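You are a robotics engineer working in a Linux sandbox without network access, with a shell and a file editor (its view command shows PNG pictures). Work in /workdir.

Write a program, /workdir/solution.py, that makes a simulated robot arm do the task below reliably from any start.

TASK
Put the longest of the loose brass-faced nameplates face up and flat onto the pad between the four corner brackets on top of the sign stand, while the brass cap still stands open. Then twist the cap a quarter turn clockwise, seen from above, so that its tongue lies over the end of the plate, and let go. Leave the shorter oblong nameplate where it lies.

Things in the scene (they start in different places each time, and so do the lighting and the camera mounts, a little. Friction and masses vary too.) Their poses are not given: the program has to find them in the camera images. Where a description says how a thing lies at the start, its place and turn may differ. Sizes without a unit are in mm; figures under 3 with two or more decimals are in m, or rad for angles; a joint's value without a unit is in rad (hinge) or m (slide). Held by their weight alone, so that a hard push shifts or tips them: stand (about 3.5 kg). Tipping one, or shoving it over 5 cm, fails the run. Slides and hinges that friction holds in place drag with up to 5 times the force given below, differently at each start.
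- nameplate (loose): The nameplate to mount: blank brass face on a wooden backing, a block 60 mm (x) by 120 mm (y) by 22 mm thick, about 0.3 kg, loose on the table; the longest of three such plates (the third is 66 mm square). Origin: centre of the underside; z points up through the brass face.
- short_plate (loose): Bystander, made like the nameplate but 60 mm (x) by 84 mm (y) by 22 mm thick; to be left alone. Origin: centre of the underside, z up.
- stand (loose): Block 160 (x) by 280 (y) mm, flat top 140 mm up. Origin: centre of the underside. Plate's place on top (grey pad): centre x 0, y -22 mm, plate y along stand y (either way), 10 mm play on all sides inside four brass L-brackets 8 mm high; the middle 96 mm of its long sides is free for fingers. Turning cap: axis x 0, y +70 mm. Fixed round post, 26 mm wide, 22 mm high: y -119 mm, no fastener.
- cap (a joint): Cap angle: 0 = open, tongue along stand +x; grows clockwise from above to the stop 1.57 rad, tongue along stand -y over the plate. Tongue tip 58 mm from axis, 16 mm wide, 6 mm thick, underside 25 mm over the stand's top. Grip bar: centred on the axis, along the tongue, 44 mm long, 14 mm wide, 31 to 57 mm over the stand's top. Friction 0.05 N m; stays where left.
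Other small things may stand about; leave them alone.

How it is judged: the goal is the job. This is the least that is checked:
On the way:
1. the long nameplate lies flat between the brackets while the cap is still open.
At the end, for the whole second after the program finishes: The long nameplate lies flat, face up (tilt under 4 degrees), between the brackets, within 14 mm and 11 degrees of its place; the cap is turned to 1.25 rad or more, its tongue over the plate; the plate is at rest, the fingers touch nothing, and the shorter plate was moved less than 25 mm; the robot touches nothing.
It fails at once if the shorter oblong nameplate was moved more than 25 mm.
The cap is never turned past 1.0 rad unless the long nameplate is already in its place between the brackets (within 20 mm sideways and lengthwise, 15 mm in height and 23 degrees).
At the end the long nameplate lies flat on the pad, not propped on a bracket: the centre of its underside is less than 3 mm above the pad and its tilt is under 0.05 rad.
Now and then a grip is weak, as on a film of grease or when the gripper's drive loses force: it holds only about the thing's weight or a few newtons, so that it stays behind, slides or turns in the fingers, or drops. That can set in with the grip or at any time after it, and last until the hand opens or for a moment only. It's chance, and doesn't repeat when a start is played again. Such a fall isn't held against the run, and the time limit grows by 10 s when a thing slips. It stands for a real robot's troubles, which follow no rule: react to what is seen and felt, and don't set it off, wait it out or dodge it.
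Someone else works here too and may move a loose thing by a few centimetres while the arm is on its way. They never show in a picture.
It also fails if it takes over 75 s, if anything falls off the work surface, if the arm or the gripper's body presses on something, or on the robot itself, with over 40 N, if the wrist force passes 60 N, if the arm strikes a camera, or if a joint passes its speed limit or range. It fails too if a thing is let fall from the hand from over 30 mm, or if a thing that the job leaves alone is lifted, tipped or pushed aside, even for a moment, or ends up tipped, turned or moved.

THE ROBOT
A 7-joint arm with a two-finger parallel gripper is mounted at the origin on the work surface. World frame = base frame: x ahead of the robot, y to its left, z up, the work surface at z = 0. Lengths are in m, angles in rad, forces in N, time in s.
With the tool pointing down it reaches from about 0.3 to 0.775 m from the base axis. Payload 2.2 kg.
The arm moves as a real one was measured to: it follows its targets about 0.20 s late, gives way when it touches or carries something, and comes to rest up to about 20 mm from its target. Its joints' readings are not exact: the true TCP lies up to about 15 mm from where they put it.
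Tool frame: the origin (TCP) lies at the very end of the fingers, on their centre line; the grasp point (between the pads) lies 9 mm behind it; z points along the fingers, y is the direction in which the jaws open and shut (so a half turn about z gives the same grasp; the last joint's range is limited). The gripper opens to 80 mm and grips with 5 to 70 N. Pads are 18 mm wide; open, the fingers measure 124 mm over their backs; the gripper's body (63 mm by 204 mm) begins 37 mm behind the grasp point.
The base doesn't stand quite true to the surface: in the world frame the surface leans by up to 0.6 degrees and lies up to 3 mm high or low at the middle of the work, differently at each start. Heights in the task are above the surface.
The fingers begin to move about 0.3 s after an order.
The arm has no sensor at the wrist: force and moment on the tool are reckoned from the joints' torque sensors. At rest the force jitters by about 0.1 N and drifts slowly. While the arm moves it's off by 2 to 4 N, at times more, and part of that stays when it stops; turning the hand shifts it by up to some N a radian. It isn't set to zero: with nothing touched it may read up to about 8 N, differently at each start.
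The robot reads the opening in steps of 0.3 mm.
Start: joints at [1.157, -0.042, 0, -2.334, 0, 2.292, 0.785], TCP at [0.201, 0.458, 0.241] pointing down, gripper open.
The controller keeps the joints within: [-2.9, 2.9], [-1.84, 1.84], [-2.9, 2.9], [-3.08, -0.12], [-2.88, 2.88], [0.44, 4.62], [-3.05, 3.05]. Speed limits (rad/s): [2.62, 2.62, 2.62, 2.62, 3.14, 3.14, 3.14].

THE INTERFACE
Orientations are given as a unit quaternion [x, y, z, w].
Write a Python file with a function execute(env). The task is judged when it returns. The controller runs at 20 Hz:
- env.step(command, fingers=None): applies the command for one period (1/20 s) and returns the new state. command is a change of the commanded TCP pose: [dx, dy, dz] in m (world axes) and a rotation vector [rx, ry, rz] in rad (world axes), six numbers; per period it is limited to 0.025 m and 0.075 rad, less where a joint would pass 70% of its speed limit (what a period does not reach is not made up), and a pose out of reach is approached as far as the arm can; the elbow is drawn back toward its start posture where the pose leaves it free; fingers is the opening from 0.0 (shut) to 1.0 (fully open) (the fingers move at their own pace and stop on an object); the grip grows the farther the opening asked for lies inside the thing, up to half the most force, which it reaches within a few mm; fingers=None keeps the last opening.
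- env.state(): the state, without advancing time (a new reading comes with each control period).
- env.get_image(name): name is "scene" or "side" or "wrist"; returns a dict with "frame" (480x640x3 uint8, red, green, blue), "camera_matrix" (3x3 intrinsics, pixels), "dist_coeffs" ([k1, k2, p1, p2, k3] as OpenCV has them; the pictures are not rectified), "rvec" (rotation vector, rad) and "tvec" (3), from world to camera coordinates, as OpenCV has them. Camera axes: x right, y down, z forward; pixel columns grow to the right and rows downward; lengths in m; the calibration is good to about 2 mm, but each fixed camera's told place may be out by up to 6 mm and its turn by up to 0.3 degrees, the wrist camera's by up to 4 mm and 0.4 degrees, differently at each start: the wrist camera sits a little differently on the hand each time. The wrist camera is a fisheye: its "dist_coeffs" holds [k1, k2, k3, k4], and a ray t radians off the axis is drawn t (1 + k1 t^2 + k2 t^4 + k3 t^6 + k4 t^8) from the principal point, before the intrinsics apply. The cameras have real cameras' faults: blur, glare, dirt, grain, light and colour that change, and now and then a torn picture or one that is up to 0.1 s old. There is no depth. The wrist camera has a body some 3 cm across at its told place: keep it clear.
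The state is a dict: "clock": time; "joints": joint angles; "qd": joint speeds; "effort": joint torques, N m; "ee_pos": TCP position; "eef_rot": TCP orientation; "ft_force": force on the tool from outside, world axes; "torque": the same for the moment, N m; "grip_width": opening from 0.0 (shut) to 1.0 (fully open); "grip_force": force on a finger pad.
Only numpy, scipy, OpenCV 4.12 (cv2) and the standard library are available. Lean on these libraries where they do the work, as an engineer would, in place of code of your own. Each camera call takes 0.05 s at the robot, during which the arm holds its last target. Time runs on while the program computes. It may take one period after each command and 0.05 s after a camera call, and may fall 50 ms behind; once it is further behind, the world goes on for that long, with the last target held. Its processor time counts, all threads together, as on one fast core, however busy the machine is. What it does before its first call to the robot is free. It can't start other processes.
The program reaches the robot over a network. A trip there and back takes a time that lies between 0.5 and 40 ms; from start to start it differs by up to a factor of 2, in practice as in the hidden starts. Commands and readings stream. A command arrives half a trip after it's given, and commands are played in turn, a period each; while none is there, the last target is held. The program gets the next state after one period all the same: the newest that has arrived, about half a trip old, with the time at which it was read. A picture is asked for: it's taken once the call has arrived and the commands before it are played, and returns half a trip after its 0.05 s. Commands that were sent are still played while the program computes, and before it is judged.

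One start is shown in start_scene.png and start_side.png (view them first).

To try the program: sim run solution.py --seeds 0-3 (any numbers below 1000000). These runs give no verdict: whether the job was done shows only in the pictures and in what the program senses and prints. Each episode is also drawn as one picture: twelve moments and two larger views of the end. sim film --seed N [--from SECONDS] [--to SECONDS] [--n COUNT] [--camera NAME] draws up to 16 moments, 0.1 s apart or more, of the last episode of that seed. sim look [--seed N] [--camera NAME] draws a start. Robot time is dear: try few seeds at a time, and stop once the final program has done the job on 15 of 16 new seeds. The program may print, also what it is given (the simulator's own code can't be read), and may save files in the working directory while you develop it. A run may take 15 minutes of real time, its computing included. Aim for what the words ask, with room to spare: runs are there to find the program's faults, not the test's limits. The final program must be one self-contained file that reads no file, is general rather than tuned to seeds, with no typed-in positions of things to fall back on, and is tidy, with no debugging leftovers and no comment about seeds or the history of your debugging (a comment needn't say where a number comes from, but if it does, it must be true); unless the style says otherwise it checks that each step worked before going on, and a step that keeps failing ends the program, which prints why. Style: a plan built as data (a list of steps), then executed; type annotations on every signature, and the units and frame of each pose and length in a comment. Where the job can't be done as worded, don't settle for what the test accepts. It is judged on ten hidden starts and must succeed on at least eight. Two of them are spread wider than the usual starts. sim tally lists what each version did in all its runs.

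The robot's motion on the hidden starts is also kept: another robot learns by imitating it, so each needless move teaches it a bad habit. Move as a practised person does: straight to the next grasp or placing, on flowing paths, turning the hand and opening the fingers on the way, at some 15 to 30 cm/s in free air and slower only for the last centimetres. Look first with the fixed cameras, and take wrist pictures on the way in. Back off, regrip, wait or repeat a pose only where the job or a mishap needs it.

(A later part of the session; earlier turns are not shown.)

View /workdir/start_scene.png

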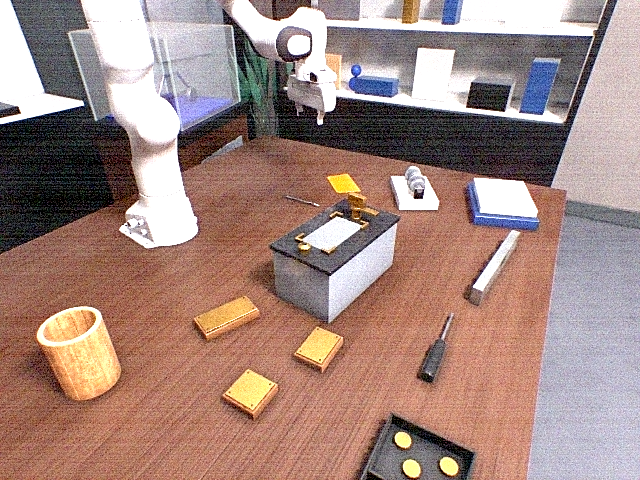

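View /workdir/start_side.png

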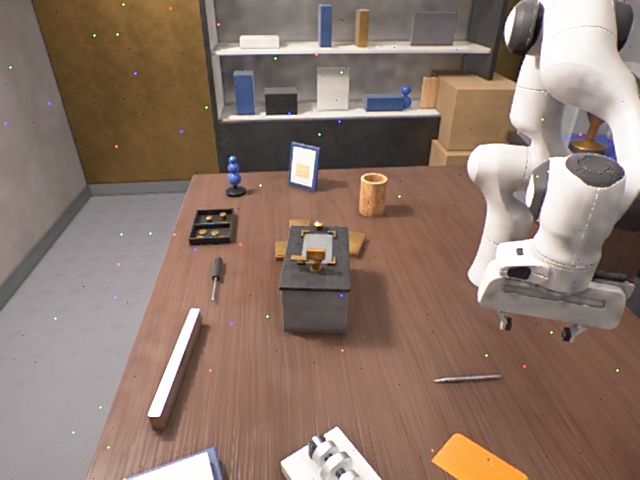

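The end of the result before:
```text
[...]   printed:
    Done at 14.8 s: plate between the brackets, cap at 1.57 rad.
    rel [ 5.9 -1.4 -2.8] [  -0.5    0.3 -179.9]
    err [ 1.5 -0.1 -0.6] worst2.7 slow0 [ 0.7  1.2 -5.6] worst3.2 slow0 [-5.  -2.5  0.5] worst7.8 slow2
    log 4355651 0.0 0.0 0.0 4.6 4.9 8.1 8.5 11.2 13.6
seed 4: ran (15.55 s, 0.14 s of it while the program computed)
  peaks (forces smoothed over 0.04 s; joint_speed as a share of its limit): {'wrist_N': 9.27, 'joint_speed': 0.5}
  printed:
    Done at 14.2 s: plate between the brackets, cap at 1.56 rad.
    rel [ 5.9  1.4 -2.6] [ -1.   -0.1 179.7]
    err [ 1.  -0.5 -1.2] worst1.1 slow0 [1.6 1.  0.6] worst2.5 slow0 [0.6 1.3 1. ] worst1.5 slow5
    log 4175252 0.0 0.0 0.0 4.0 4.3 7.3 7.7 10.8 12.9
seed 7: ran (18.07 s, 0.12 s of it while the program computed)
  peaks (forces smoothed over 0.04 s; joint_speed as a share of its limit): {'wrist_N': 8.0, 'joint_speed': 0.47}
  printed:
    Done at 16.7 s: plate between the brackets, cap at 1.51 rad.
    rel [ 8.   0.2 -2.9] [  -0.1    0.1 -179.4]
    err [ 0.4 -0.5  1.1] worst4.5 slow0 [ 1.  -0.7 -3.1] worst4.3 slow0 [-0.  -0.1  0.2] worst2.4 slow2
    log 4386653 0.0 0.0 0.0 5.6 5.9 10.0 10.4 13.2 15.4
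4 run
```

```bash
cd /workdir; python3 dev/show.py 4386653 8.2 16.7 4 | cut -c1-200 | grep -v "turn the\|let go"
```

View /workdir/pics/t.png

```text
8.30 set the plat [480.9 -52.1 168.8   1.0   0.8  83.4] v=0.24 e[-2.2  2.1  0.5  0.1] b[  5.5   4.7 -10.9] F[ 0.8 -4.8 -2.5] Mz=0.16 w=59.4 g=35
8.50 set the plat [485.8  -4.4 181.9   1.0   0.8  82.8] v=0.27 e[-7.1 -0.4 -0.3 -0.0] b[  1.7   5.1 -11.1] F[-0.3 -3.5 -3.3] Mz=0.16 w=59.4 g=35
8.70 set the plat [495.0  43.5 197.2   0.9   0.6  82.5] v=0.25 e[-7.9 -0.8 -0.0  0.0] b[ -2.2   4.7 -11.2] F[ 1.2 -3.7 -3.9] Mz=0.09 w=59.4 g=35
8.75    plate q=0.81[499.7  67.2 197.7   1.1   0.5 172.6]
8.75    stand q=0.78[545.8 270.6 147.5   0.8  -2.2  -9.6]
8.75    stand q=0.78[545.8 270.7 147.5   0.7  -2.2  -9.6]
8.99 set the plat [508.5 113.4 215.7   0.7   0.2  81.9] v=0.22 e[-7.8 -1.9  6.9  0.0] b[-6.8  3.4 -7.3] F[ 0.5 -0.3 -2.4] Mz=0.11 w=59.4 g=35
9.14    plate q=0.81[517.6 151.8 208.2   0.7   0.2 171.5]
9.14    stand q=0.72[546.2 271.7 146.8   0.8  -2.3  -9.7]
9.14    stand q=0.74[546.2 271.7 146.8   0.8  -2.3  -9.7]
9.28 set the plat [523.6 178.5 213.7   0.5   0.2  80.9] v=0.29 e[-7.2 -6.5  5.0 -0.1] b[-10.1   2.9  -5.2] F[ 0.6 -4.2 -3.1] Mz=0.18 w=59.4 g=35
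9.48 set the plat [532.2 222.5 208.5   0.6   0.4  80.7] v=0.17 e[-4.1 -1.4 -1.2  0.2] b[-12.6   0.7  -5.5] F[ 0.8 -3.4 -2.4] Mz=0.07 w=59.4 g=35
9.68 set the plat [538.3 248.1 193.1   0.5   1.0  80.4] v=0.13 e[-1.9  1.0 -2.5  0.0] b[-12.9   2.0  -7.1] F[ 0.6 -2.8 -2.3] Mz=0.16 w=59.4 g=35
9.88 set the plat [540.7 249.3 169.7   0.2   1.9  80.1] v=0.12 e[-1.4  2.9 -2.9 -0.1] b[-14.1   4.1  -8.3] F[ 1.4 -3.0 -3.8] Mz=0.07 w=59.4 g=35
10.03 release the plate
10.08 release the  [544.2 245.4 154.3   0.2   1.9  79.6] v=0.04 e[ 1.7 -1.8 -2.9 -0.6] b[-12.9   2.9  -9.8] F[-0.6 -3.5  1.5] Mz=0.15 w=59.4 g=35
10.28 release the  [546.2 246.9 155.3   0.1   1.5  79.7] v=0.01 e[ 4.9 -1.0  6.2 -0.6] b[-12.9   2.9  -9.8] F[ 0.9 -3.0 -3.5] Mz=0.08 w=59.4 g=35
10.43 reach for the cap
10.48 reach for th [546.9 248.0 156.0  -0.0   1.3  79.9] v=0.02 e[ 5.0  0.2  4.3 -0.4] b[-12.9   2.9  -9.8] F[ 0.4 -2.2  0.0] Mz=0.07 w=66.4 g=0
10.68 reach for th [548.6 248.7 157.4  -0.2   1.0  79.9] v=0.00 e[ 7.3  1.2  6.3 -0.4] b[-7.8  3.7 -5.4] F[ 1.1 -3.3  0.2] Mz=0.06 w=79.6 g=0
10.88 reach for th [548.7 249.8 159.1  -0.3   0.8  80.1] v=0.03 e[ 7.2  1.8  2.9 -0.3] b[-4.6  4.5 -4.4] F[ 0.8 -3.2 -0.0] Mz=0.06 w=80.1 g=0
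11.08 reach for th [548.6 252.3 176.2  -0.4   0.2  82.8] v=0.12 e[ 7.2  1.9 -2.6 -0.0] b[-0.7  5.8 -6.0] F[ 1.0 -3.8 -0.6] Mz=0.09 w=80.1 g=0
11.28 reach for th [546.3 257.1 200.2  -0.6  -0.3  90.4] v=0.12 e[ 4.4 -1.6 -0.6  0.1] b[ 1.3  4.8 -6.3] F[ 1.3 -4.1 -0.2] Mz=0.11 w=80.1 g=0
11.28    stand q=0.86[544.9 269.1 147.2   1.3  -2.2  -9.7]
11.28    cap 0.11774668904926033
11.28    plate q=0.96[547.8 249.2 147.5   1.0   0.5 170.0]
11.57 reach for th [543.5 274.3 218.5  -0.5  -0.4 103.6] v=0.05 e[-1.5 -1.7  3.2 -2.5] b[ 0.4  3.3 -4.0] F[ 0.7 -5.0 -0.8] Mz=0.22 w=80.1 g=0
11.68    stand q=0.86[546.1 268.7 147.3   1.2  -1.2 -10.1]
11.68    cap 0.11822773201266411
11.68    plate q=0.96[548.5 249.2 148.5   0.9   0.4 169.8]
11.88 reach for th [542.8 293.4 233.6  -0.1  -0.3 120.5] v=0.08 e[-5.1 -2.5  3.2 -1.0] b[-2.1  2.0 -2.8] F[-0.1 -2.3 -0.6] Mz=0.23 w=73.1 g=0
12.07 reach for th [545.4 304.0 236.7   0.1  -0.2 128.9] v=0.07 e[-5.3 -1.7  4.5 -2.2] b[-5.0  1.2 -0.2] F[-0.7 -4.2  1.3] Mz=0.27 w=53.6 g=0
12.07    stand q=0.96[546.2 268.4 148.2   0.9  -1.0 -10.4]
12.07    cap 0.11771908391018485
12.07    plate q=0.82[548.9 249.0 148.6   0.6   0.0 169.5]
12.37 reach for th [552.3 324.5 233.3   0.4   0.1 146.2] v=0.05 e[-3.3  0.4  0.1 -3.9] b[-7.2  1.1  0.1] F[-1.7 -2.9  1.1] Mz=0.15 w=44.2 g=0
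12.57 reach for th [556.5 334.0 226.9   0.4   0.2 157.6] v=0.06 e[-0.8  0.6 -1.9 -0.9] b[-7.2  1.5 -1.2] F[-1.0 -2.0  0.5] Mz=0.16 w=43.9 g=0
12.77 reach for th [556.2 337.2 214.2   0.1   1.1 161.7] v=0.07 e[-1.2  0.8 -1.8 -0.9] b[-7.8  1.7 -1.8] F[-1.0 -2.4  0.9] Mz=0.15 w=43.9 g=0
12.97 reach for th [556.7 337.4 200.4  -0.1   1.5 163.1] v=0.07 e[-1.9  0.9 -0.5  0.1] b[-9.0  2.2 -2.1] F[-1.8 -2.5  1.0] Mz=0.11 w=43.9 g=0
13.17 reach for th [558.5 336.3 191.2  -0.4   1.4 163.3] v=0.03 e[-0.0 -0.1  0.2  0.5] b[-8.8  2.2 -1.9] F[-0.5 -3.0  1.7] Mz=0.19 w=43.9 g=0
16.67    stand q=0.82[548.2 271.8 149.2   0.2  -0.3 -13.8]
16.67    cap 1.5103346175460126
16.67    plate q=0.81[550.8 248.8 145.3   0.0  -0.2 166.8]
```

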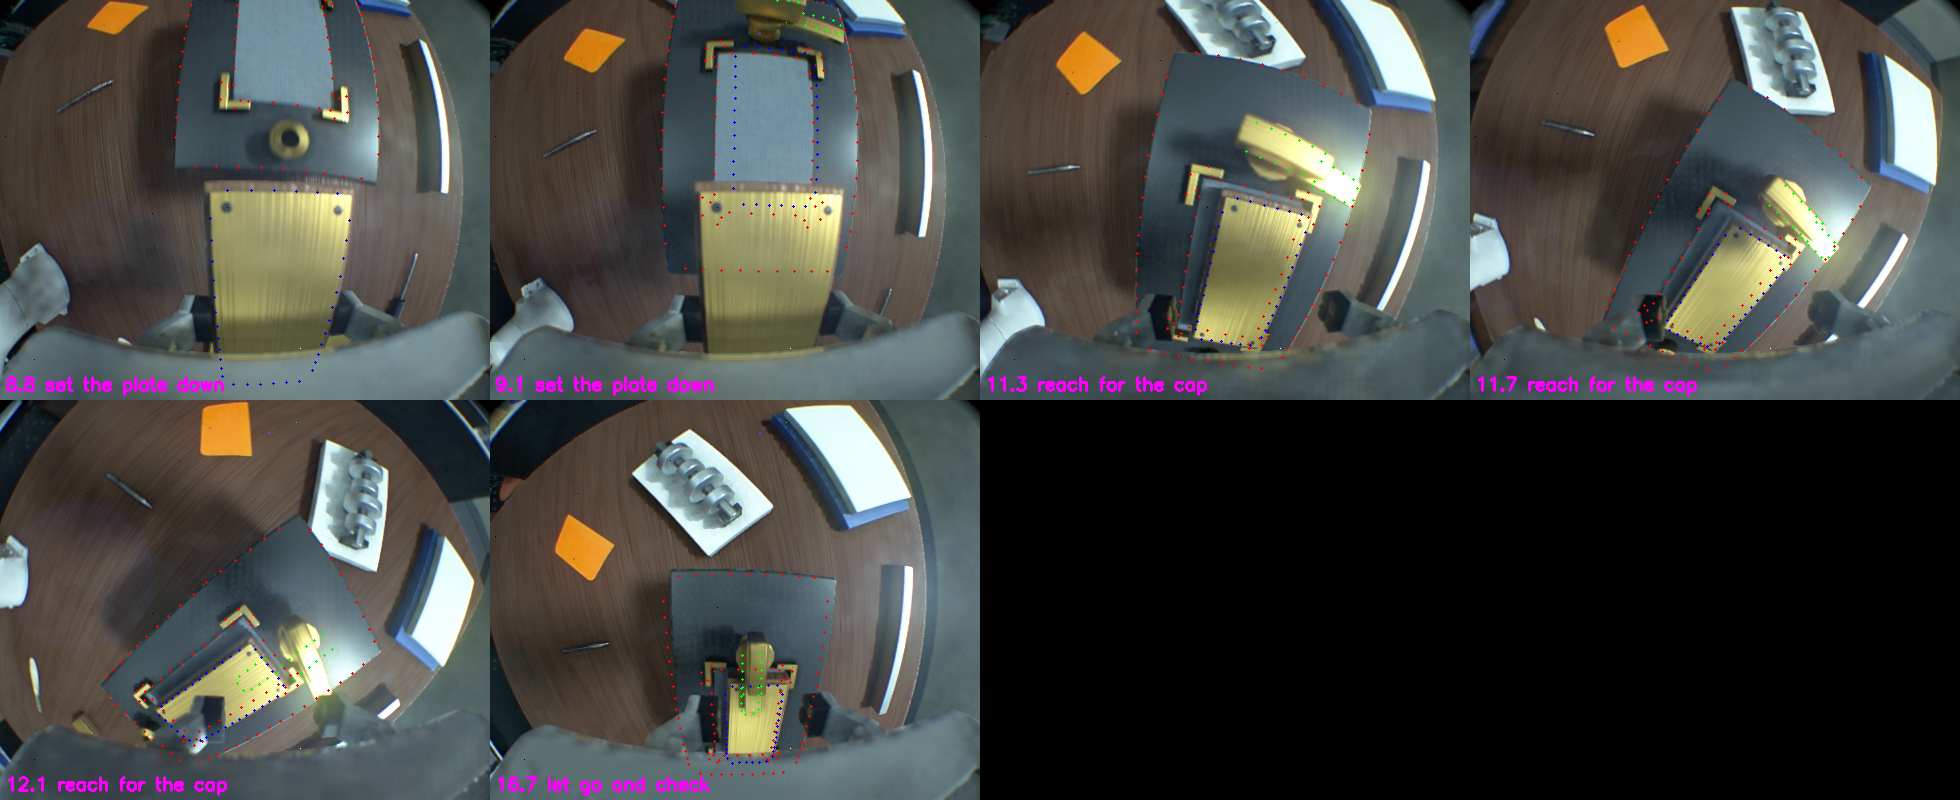

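```bash
cd /workdir; python3 dev/show.py 4386653 13 16.7 3 | cut -c1-200; python3 dev/show.py 4292612 13.5 16.7 3 | cut -c1-200; python3 - <<'E'
import pickle,cv2,numpy as np
o=[]
for k in ('4386653','4292612'):
    log,ims,ev=pickle.load(open(f'data/run_{k}.pkl','rb'))
    o.append(cv2.resize(cv2.imdecode(ims[-1][1]['frame'],1)[100:400,180:480],None,fx=3,fy=3,interpolation=cv2.INTER_CUBIC))
cv2.imwrite('pics/t.png',np.hstack(o)[...,::-1])
E
```

View /workdir/pics/t.png

```text
13.07 reach for th [557.7 336.9 195.0  -0.2   1.5 163.3] v=0.05 e[-1.0  0.5  0.0  0.4] b[-9.0  2.3 -2.0] F[-0.7 -3.1  1.2] Mz=0.18 w=43.9 g=0
13.17 turn the cap
13.22 turn the cap [558.8 336.1 190.0  -0.4   1.4 163.3] v=0.03 e[ 0.4 -0.3  0.2  0.5] b[-8.7  2.1 -1.9] F[-0.2 -3.7  0.7] Mz=0.22 w=41.2 g=0
13.37 turn the cap [559.3 335.8 188.6  -0.6   1.2 163.3] v=0.00 e[ 1.1 -0.8  0.6  0.5] b[-8.7  2.1 -1.9] F[-0.8 -3.6  1.1] Mz=0.20 w=27.7 g=0
13.52 turn the cap [559.9 337.2 188.6  -0.7   1.0 163.4] v=0.03 e[ 1.4 -0.7  1.0  0.5] b[-8.7  2.1 -1.9] F[-0.8 -9.6  6.8] Mz=0.21 w=14.0 g=34
13.67 turn the cap [560.0 337.0 188.5  -0.8   0.9 163.4] v=0.00 e[1.8 0.4 0.9 0.5] b[-8.7  2.1 -1.9] F[-5.0 -5.9  5.5] Mz=0.13 w=14.0 g=34
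13.82 turn the cap [560.0 337.0 188.5  -0.8   0.9 163.1] v=0.00 e[1.8 0.4 0.9 0.5] b[-8.7  2.1 -1.9] F[-4.6 -5.6  5.6] Mz=0.22 w=14.0 g=34
13.97 turn the cap [560.0 336.9 188.6  -0.7   1.0 161.5] v=0.00 e[1.9 0.3 1.0 1.0] b[-8.7  2.1 -1.9] F[-4.9 -5.5  5.1] Mz=0.45 w=14.0 g=34
14.12 turn the cap [560.2 336.5 188.6  -0.6   1.1 155.9] v=0.00 e[ 2.2 -0.2  1.0  1.2] b[-8.7  2.1 -1.9] F[-7.0 -6.8  4.7] Mz=0.50 w=14.0 g=34
14.27 turn the cap [560.4 336.0 188.7  -0.6   1.1 147.4] v=0.00 e[ 2.6 -0.9  1.1  1.1] b[-8.7  2.1 -1.9] F[-5.9 -6.5  5.2] Mz=0.48 w=14.0 g=35
14.42 turn the cap [560.7 335.5 188.8  -0.6   1.1 138.0] v=0.00 e[ 3.1 -1.6  1.2  1.0] b[-8.7  2.1 -1.9] F[-5.1 -6.4  4.5] Mz=0.45 w=14.0 g=35
14.57 turn the cap [560.9 335.1 188.8  -0.7   1.1 128.3] v=0.00 e[ 3.8 -2.1  1.2  0.8] b[-8.7  2.1 -1.9] F[-4.9 -7.6  3.3] Mz=0.53 w=14.0 g=35
14.72 turn the cap [561.0 335.0 188.8  -0.7   1.1 118.5] v=0.00 e[ 4.1 -2.5  1.3  0.5] b[-8.7  2.1 -1.9] F[-4.0 -7.8  4.2] Mz=0.52 w=14.0 g=35
14.87 turn the cap [561.0 335.0 188.9  -0.7   1.1 108.9] v=0.00 e[ 4.3 -2.6  1.3  0.3] b[-8.7  2.1 -1.9] F[-3.7 -7.6  2.7] Mz=0.51 w=14.0 g=35
15.02 turn the cap [560.9 335.1 189.1  -0.8   1.0  99.3] v=0.00 e[ 4.3 -2.5  1.5  0.1] b[-8.7  2.1 -1.9] F[-3.6 -6.8  0.9] Mz=0.44 w=14.0 g=35
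15.17 turn the cap [560.7 335.2 189.1  -0.9   1.0  90.6] v=0.00 e[ 4.1 -2.4  1.5  0.2] b[-8.7  2.1 -1.9] F[-4.6 -6.6  0.8] Mz=0.40 w=14.0 g=35
15.32 turn the cap [560.5 335.3 189.1  -0.9   0.9  84.3] v=0.00 e[ 3.8 -2.3  1.5  0.6] b[-8.7  2.1 -1.9] F[-2.7 -7.0  1.5] Mz=0.34 w=14.0 g=35
15.42 let go and check
15.47 let go and c [560.3 335.4 189.1  -1.0   0.9  81.0] v=0.00 e[ 3.7 -2.2  1.5  0.7] b[-8.7  2.1 -1.9] F[-4.3 -5.9  0.9] Mz=0.36 w=14.0 g=35
15.62 let go and c [560.3 335.5 189.1  -1.0   0.9  79.7] v=0.00 e[ 3.7 -2.1  1.5  0.2] b[-8.7  2.1 -1.9] F[-4.7 -6.4  1.3] Mz=0.38 w=14.0 g=35
15.77 let go and c [560.3 335.5 189.1  -1.0   0.9  79.3] v=0.00 e[ 3.7 -2.1  1.5 -0.3] b[-8.7  2.1 -1.9] F[-4.5 -6.7  1.4] Mz=0.23 w=14.2 g=19
15.92 let go and c [560.3 335.5 189.0  -1.0   0.9  78.7] v=0.00 e[ 3.7 -2.1  1.5 -0.8] b[-7.6  1.5 -1.5] F[ 0.4 -2.5  0.6] Mz=0.07 w=25.4 g=0
16.07 let go and c [560.3 335.6 189.0  -1.0   0.9  78.6] v=0.00 e[ 3.7 -2.1  1.4 -1.1] b[-5.9  0.5 -0.8] F[ 0.4 -3.3  0.9] Mz=0.11 w=40.2 g=0
16.22 let go and c [560.1 337.6 190.1  -0.8   0.8  78.7] v=0.03 e[ 3.3 -1.0 -0.3 -1.0] b[-4.9  0.2 -1.1] F[ 0.5 -3.0 -0.9] Mz=0.07 w=43.9 g=0
16.37 let go and c [562.0 341.4 199.1  -0.4   0.3  78.9] v=0.09 e[ 4.9  2.7 -4.0 -0.8] b[-3.0  1.5 -3.0] F[ 0.9 -4.2 -0.6] Mz=0.12 w=43.9 g=0
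16.52 let go and c [562.2 343.2 221.0  -0.1   0.2  79.0] v=0.17 e[ 5.7  5.3 -5.6 -0.7] b[-0.6  4.0 -5.4] F[ 0.8 -2.7 -0.6] Mz=0.07 w=43.9 g=0
16.67 let go and c [560.2 342.7 246.1   0.2   0.1  79.0] v=0.16 e[ 4.4  5.6 -1.8 -0.6] b[ 0.8  6.3 -5.5] F[ 2.2 -3.4  0.1] Mz=0.01 w=43.9 g=0
16.67    stand q=0.82[548.2 271.8 149.2   0.2  -0.3 -13.8]
16.67    cap 1.5103346175460126
16.67    plate q=0.81[550.8 248.8 145.3   0.0  -0.2 166.8]
13.63 turn the cap [551.7 308.2 192.1  -0.9   1.0  79.5] v=0.00 e[ 1.5 -2.1  2.1  0.4] b[-8.3 -2.3 -2.9] F[-4.6 -1.3 -6.1] Mz=0.04 w=13.7 g=35
13.78 turn the cap [551.6 308.4 192.1  -0.9   1.0  75.1] v=0.00 e[ 1.3 -1.9  2.1  0.7] b[-8.3 -2.3 -2.9] F[-4.0  1.3 -5.0] Mz=-0.12 w=13.7 g=35
13.83 let go and check
13.93 let go and c [551.5 308.5 192.1  -0.9   1.0  73.2] v=0.00 e[ 1.1 -1.7  2.1  0.4] b[-8.3 -2.3 -2.9] F[-5.4  2.2 -5.0] Mz=-0.07 w=13.7 g=35
14.08 let go and c [551.5 308.5 192.1  -0.9   1.0  72.5] v=0.00 e[ 0.7 -1.7  2.1 -0.1] b[-8.3 -2.3 -2.9] F[-5.4  3.0 -5.0] Mz=-0.11 w=13.7 g=35
14.23 let go and c [551.7 308.5 192.1  -0.9   1.0  72.2] v=0.00 e[ 0.6 -1.6  2.1 -0.5] b[-8.3 -2.3 -2.9] F[ 0.6  4.4 -5.4] Mz=-0.23 w=16.5 g=0
14.38 let go and c [552.1 308.8 192.4  -0.9   0.9  71.9] v=0.00 e[ 1.1 -1.4  2.3 -0.8] b[-7.8 -3.0 -1.8] F[ 0.6  4.2 -6.0] Mz=-0.21 w=30.2 g=0
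14.53 let go and c [552.5 309.0 192.9  -0.9   0.9  71.8] v=0.01 e[ 1.4 -1.2  2.4 -0.9] b[-7.3 -3.4 -0.9] F[ 0.9  3.5 -5.8] Mz=-0.19 w=42.7 g=0
14.68 let go and c [554.8 311.2 196.2  -0.6   0.5  71.9] v=0.05 e[ 2.7 -0.0  0.6 -0.9] b[-6.3 -3.4 -0.9] F[ 0.9  4.4 -8.1] Mz=-0.23 w=43.9 g=0
14.83 let go and c [557.6 314.5 207.7  -0.4   0.2  72.0] v=0.11 e[ 6.1  3.4 -4.1 -0.8] b[-3.5 -1.7 -2.9] F[ 1.8  3.1 -7.0] Mz=-0.18 w=43.9 g=0
14.98 let go and c [557.5 316.2 230.4  -0.1   0.2  72.1] v=0.17 e[ 6.9  5.8 -6.2 -0.7] b[-0.9  0.8 -5.6] F[ 0.9  4.4 -7.0] Mz=-0.21 w=43.9 g=0
15.08    stand q=0.84[533.4 245.4 149.0  -0.4  -2.5 -19.1]
15.08    cap 1.5018853525816176
```

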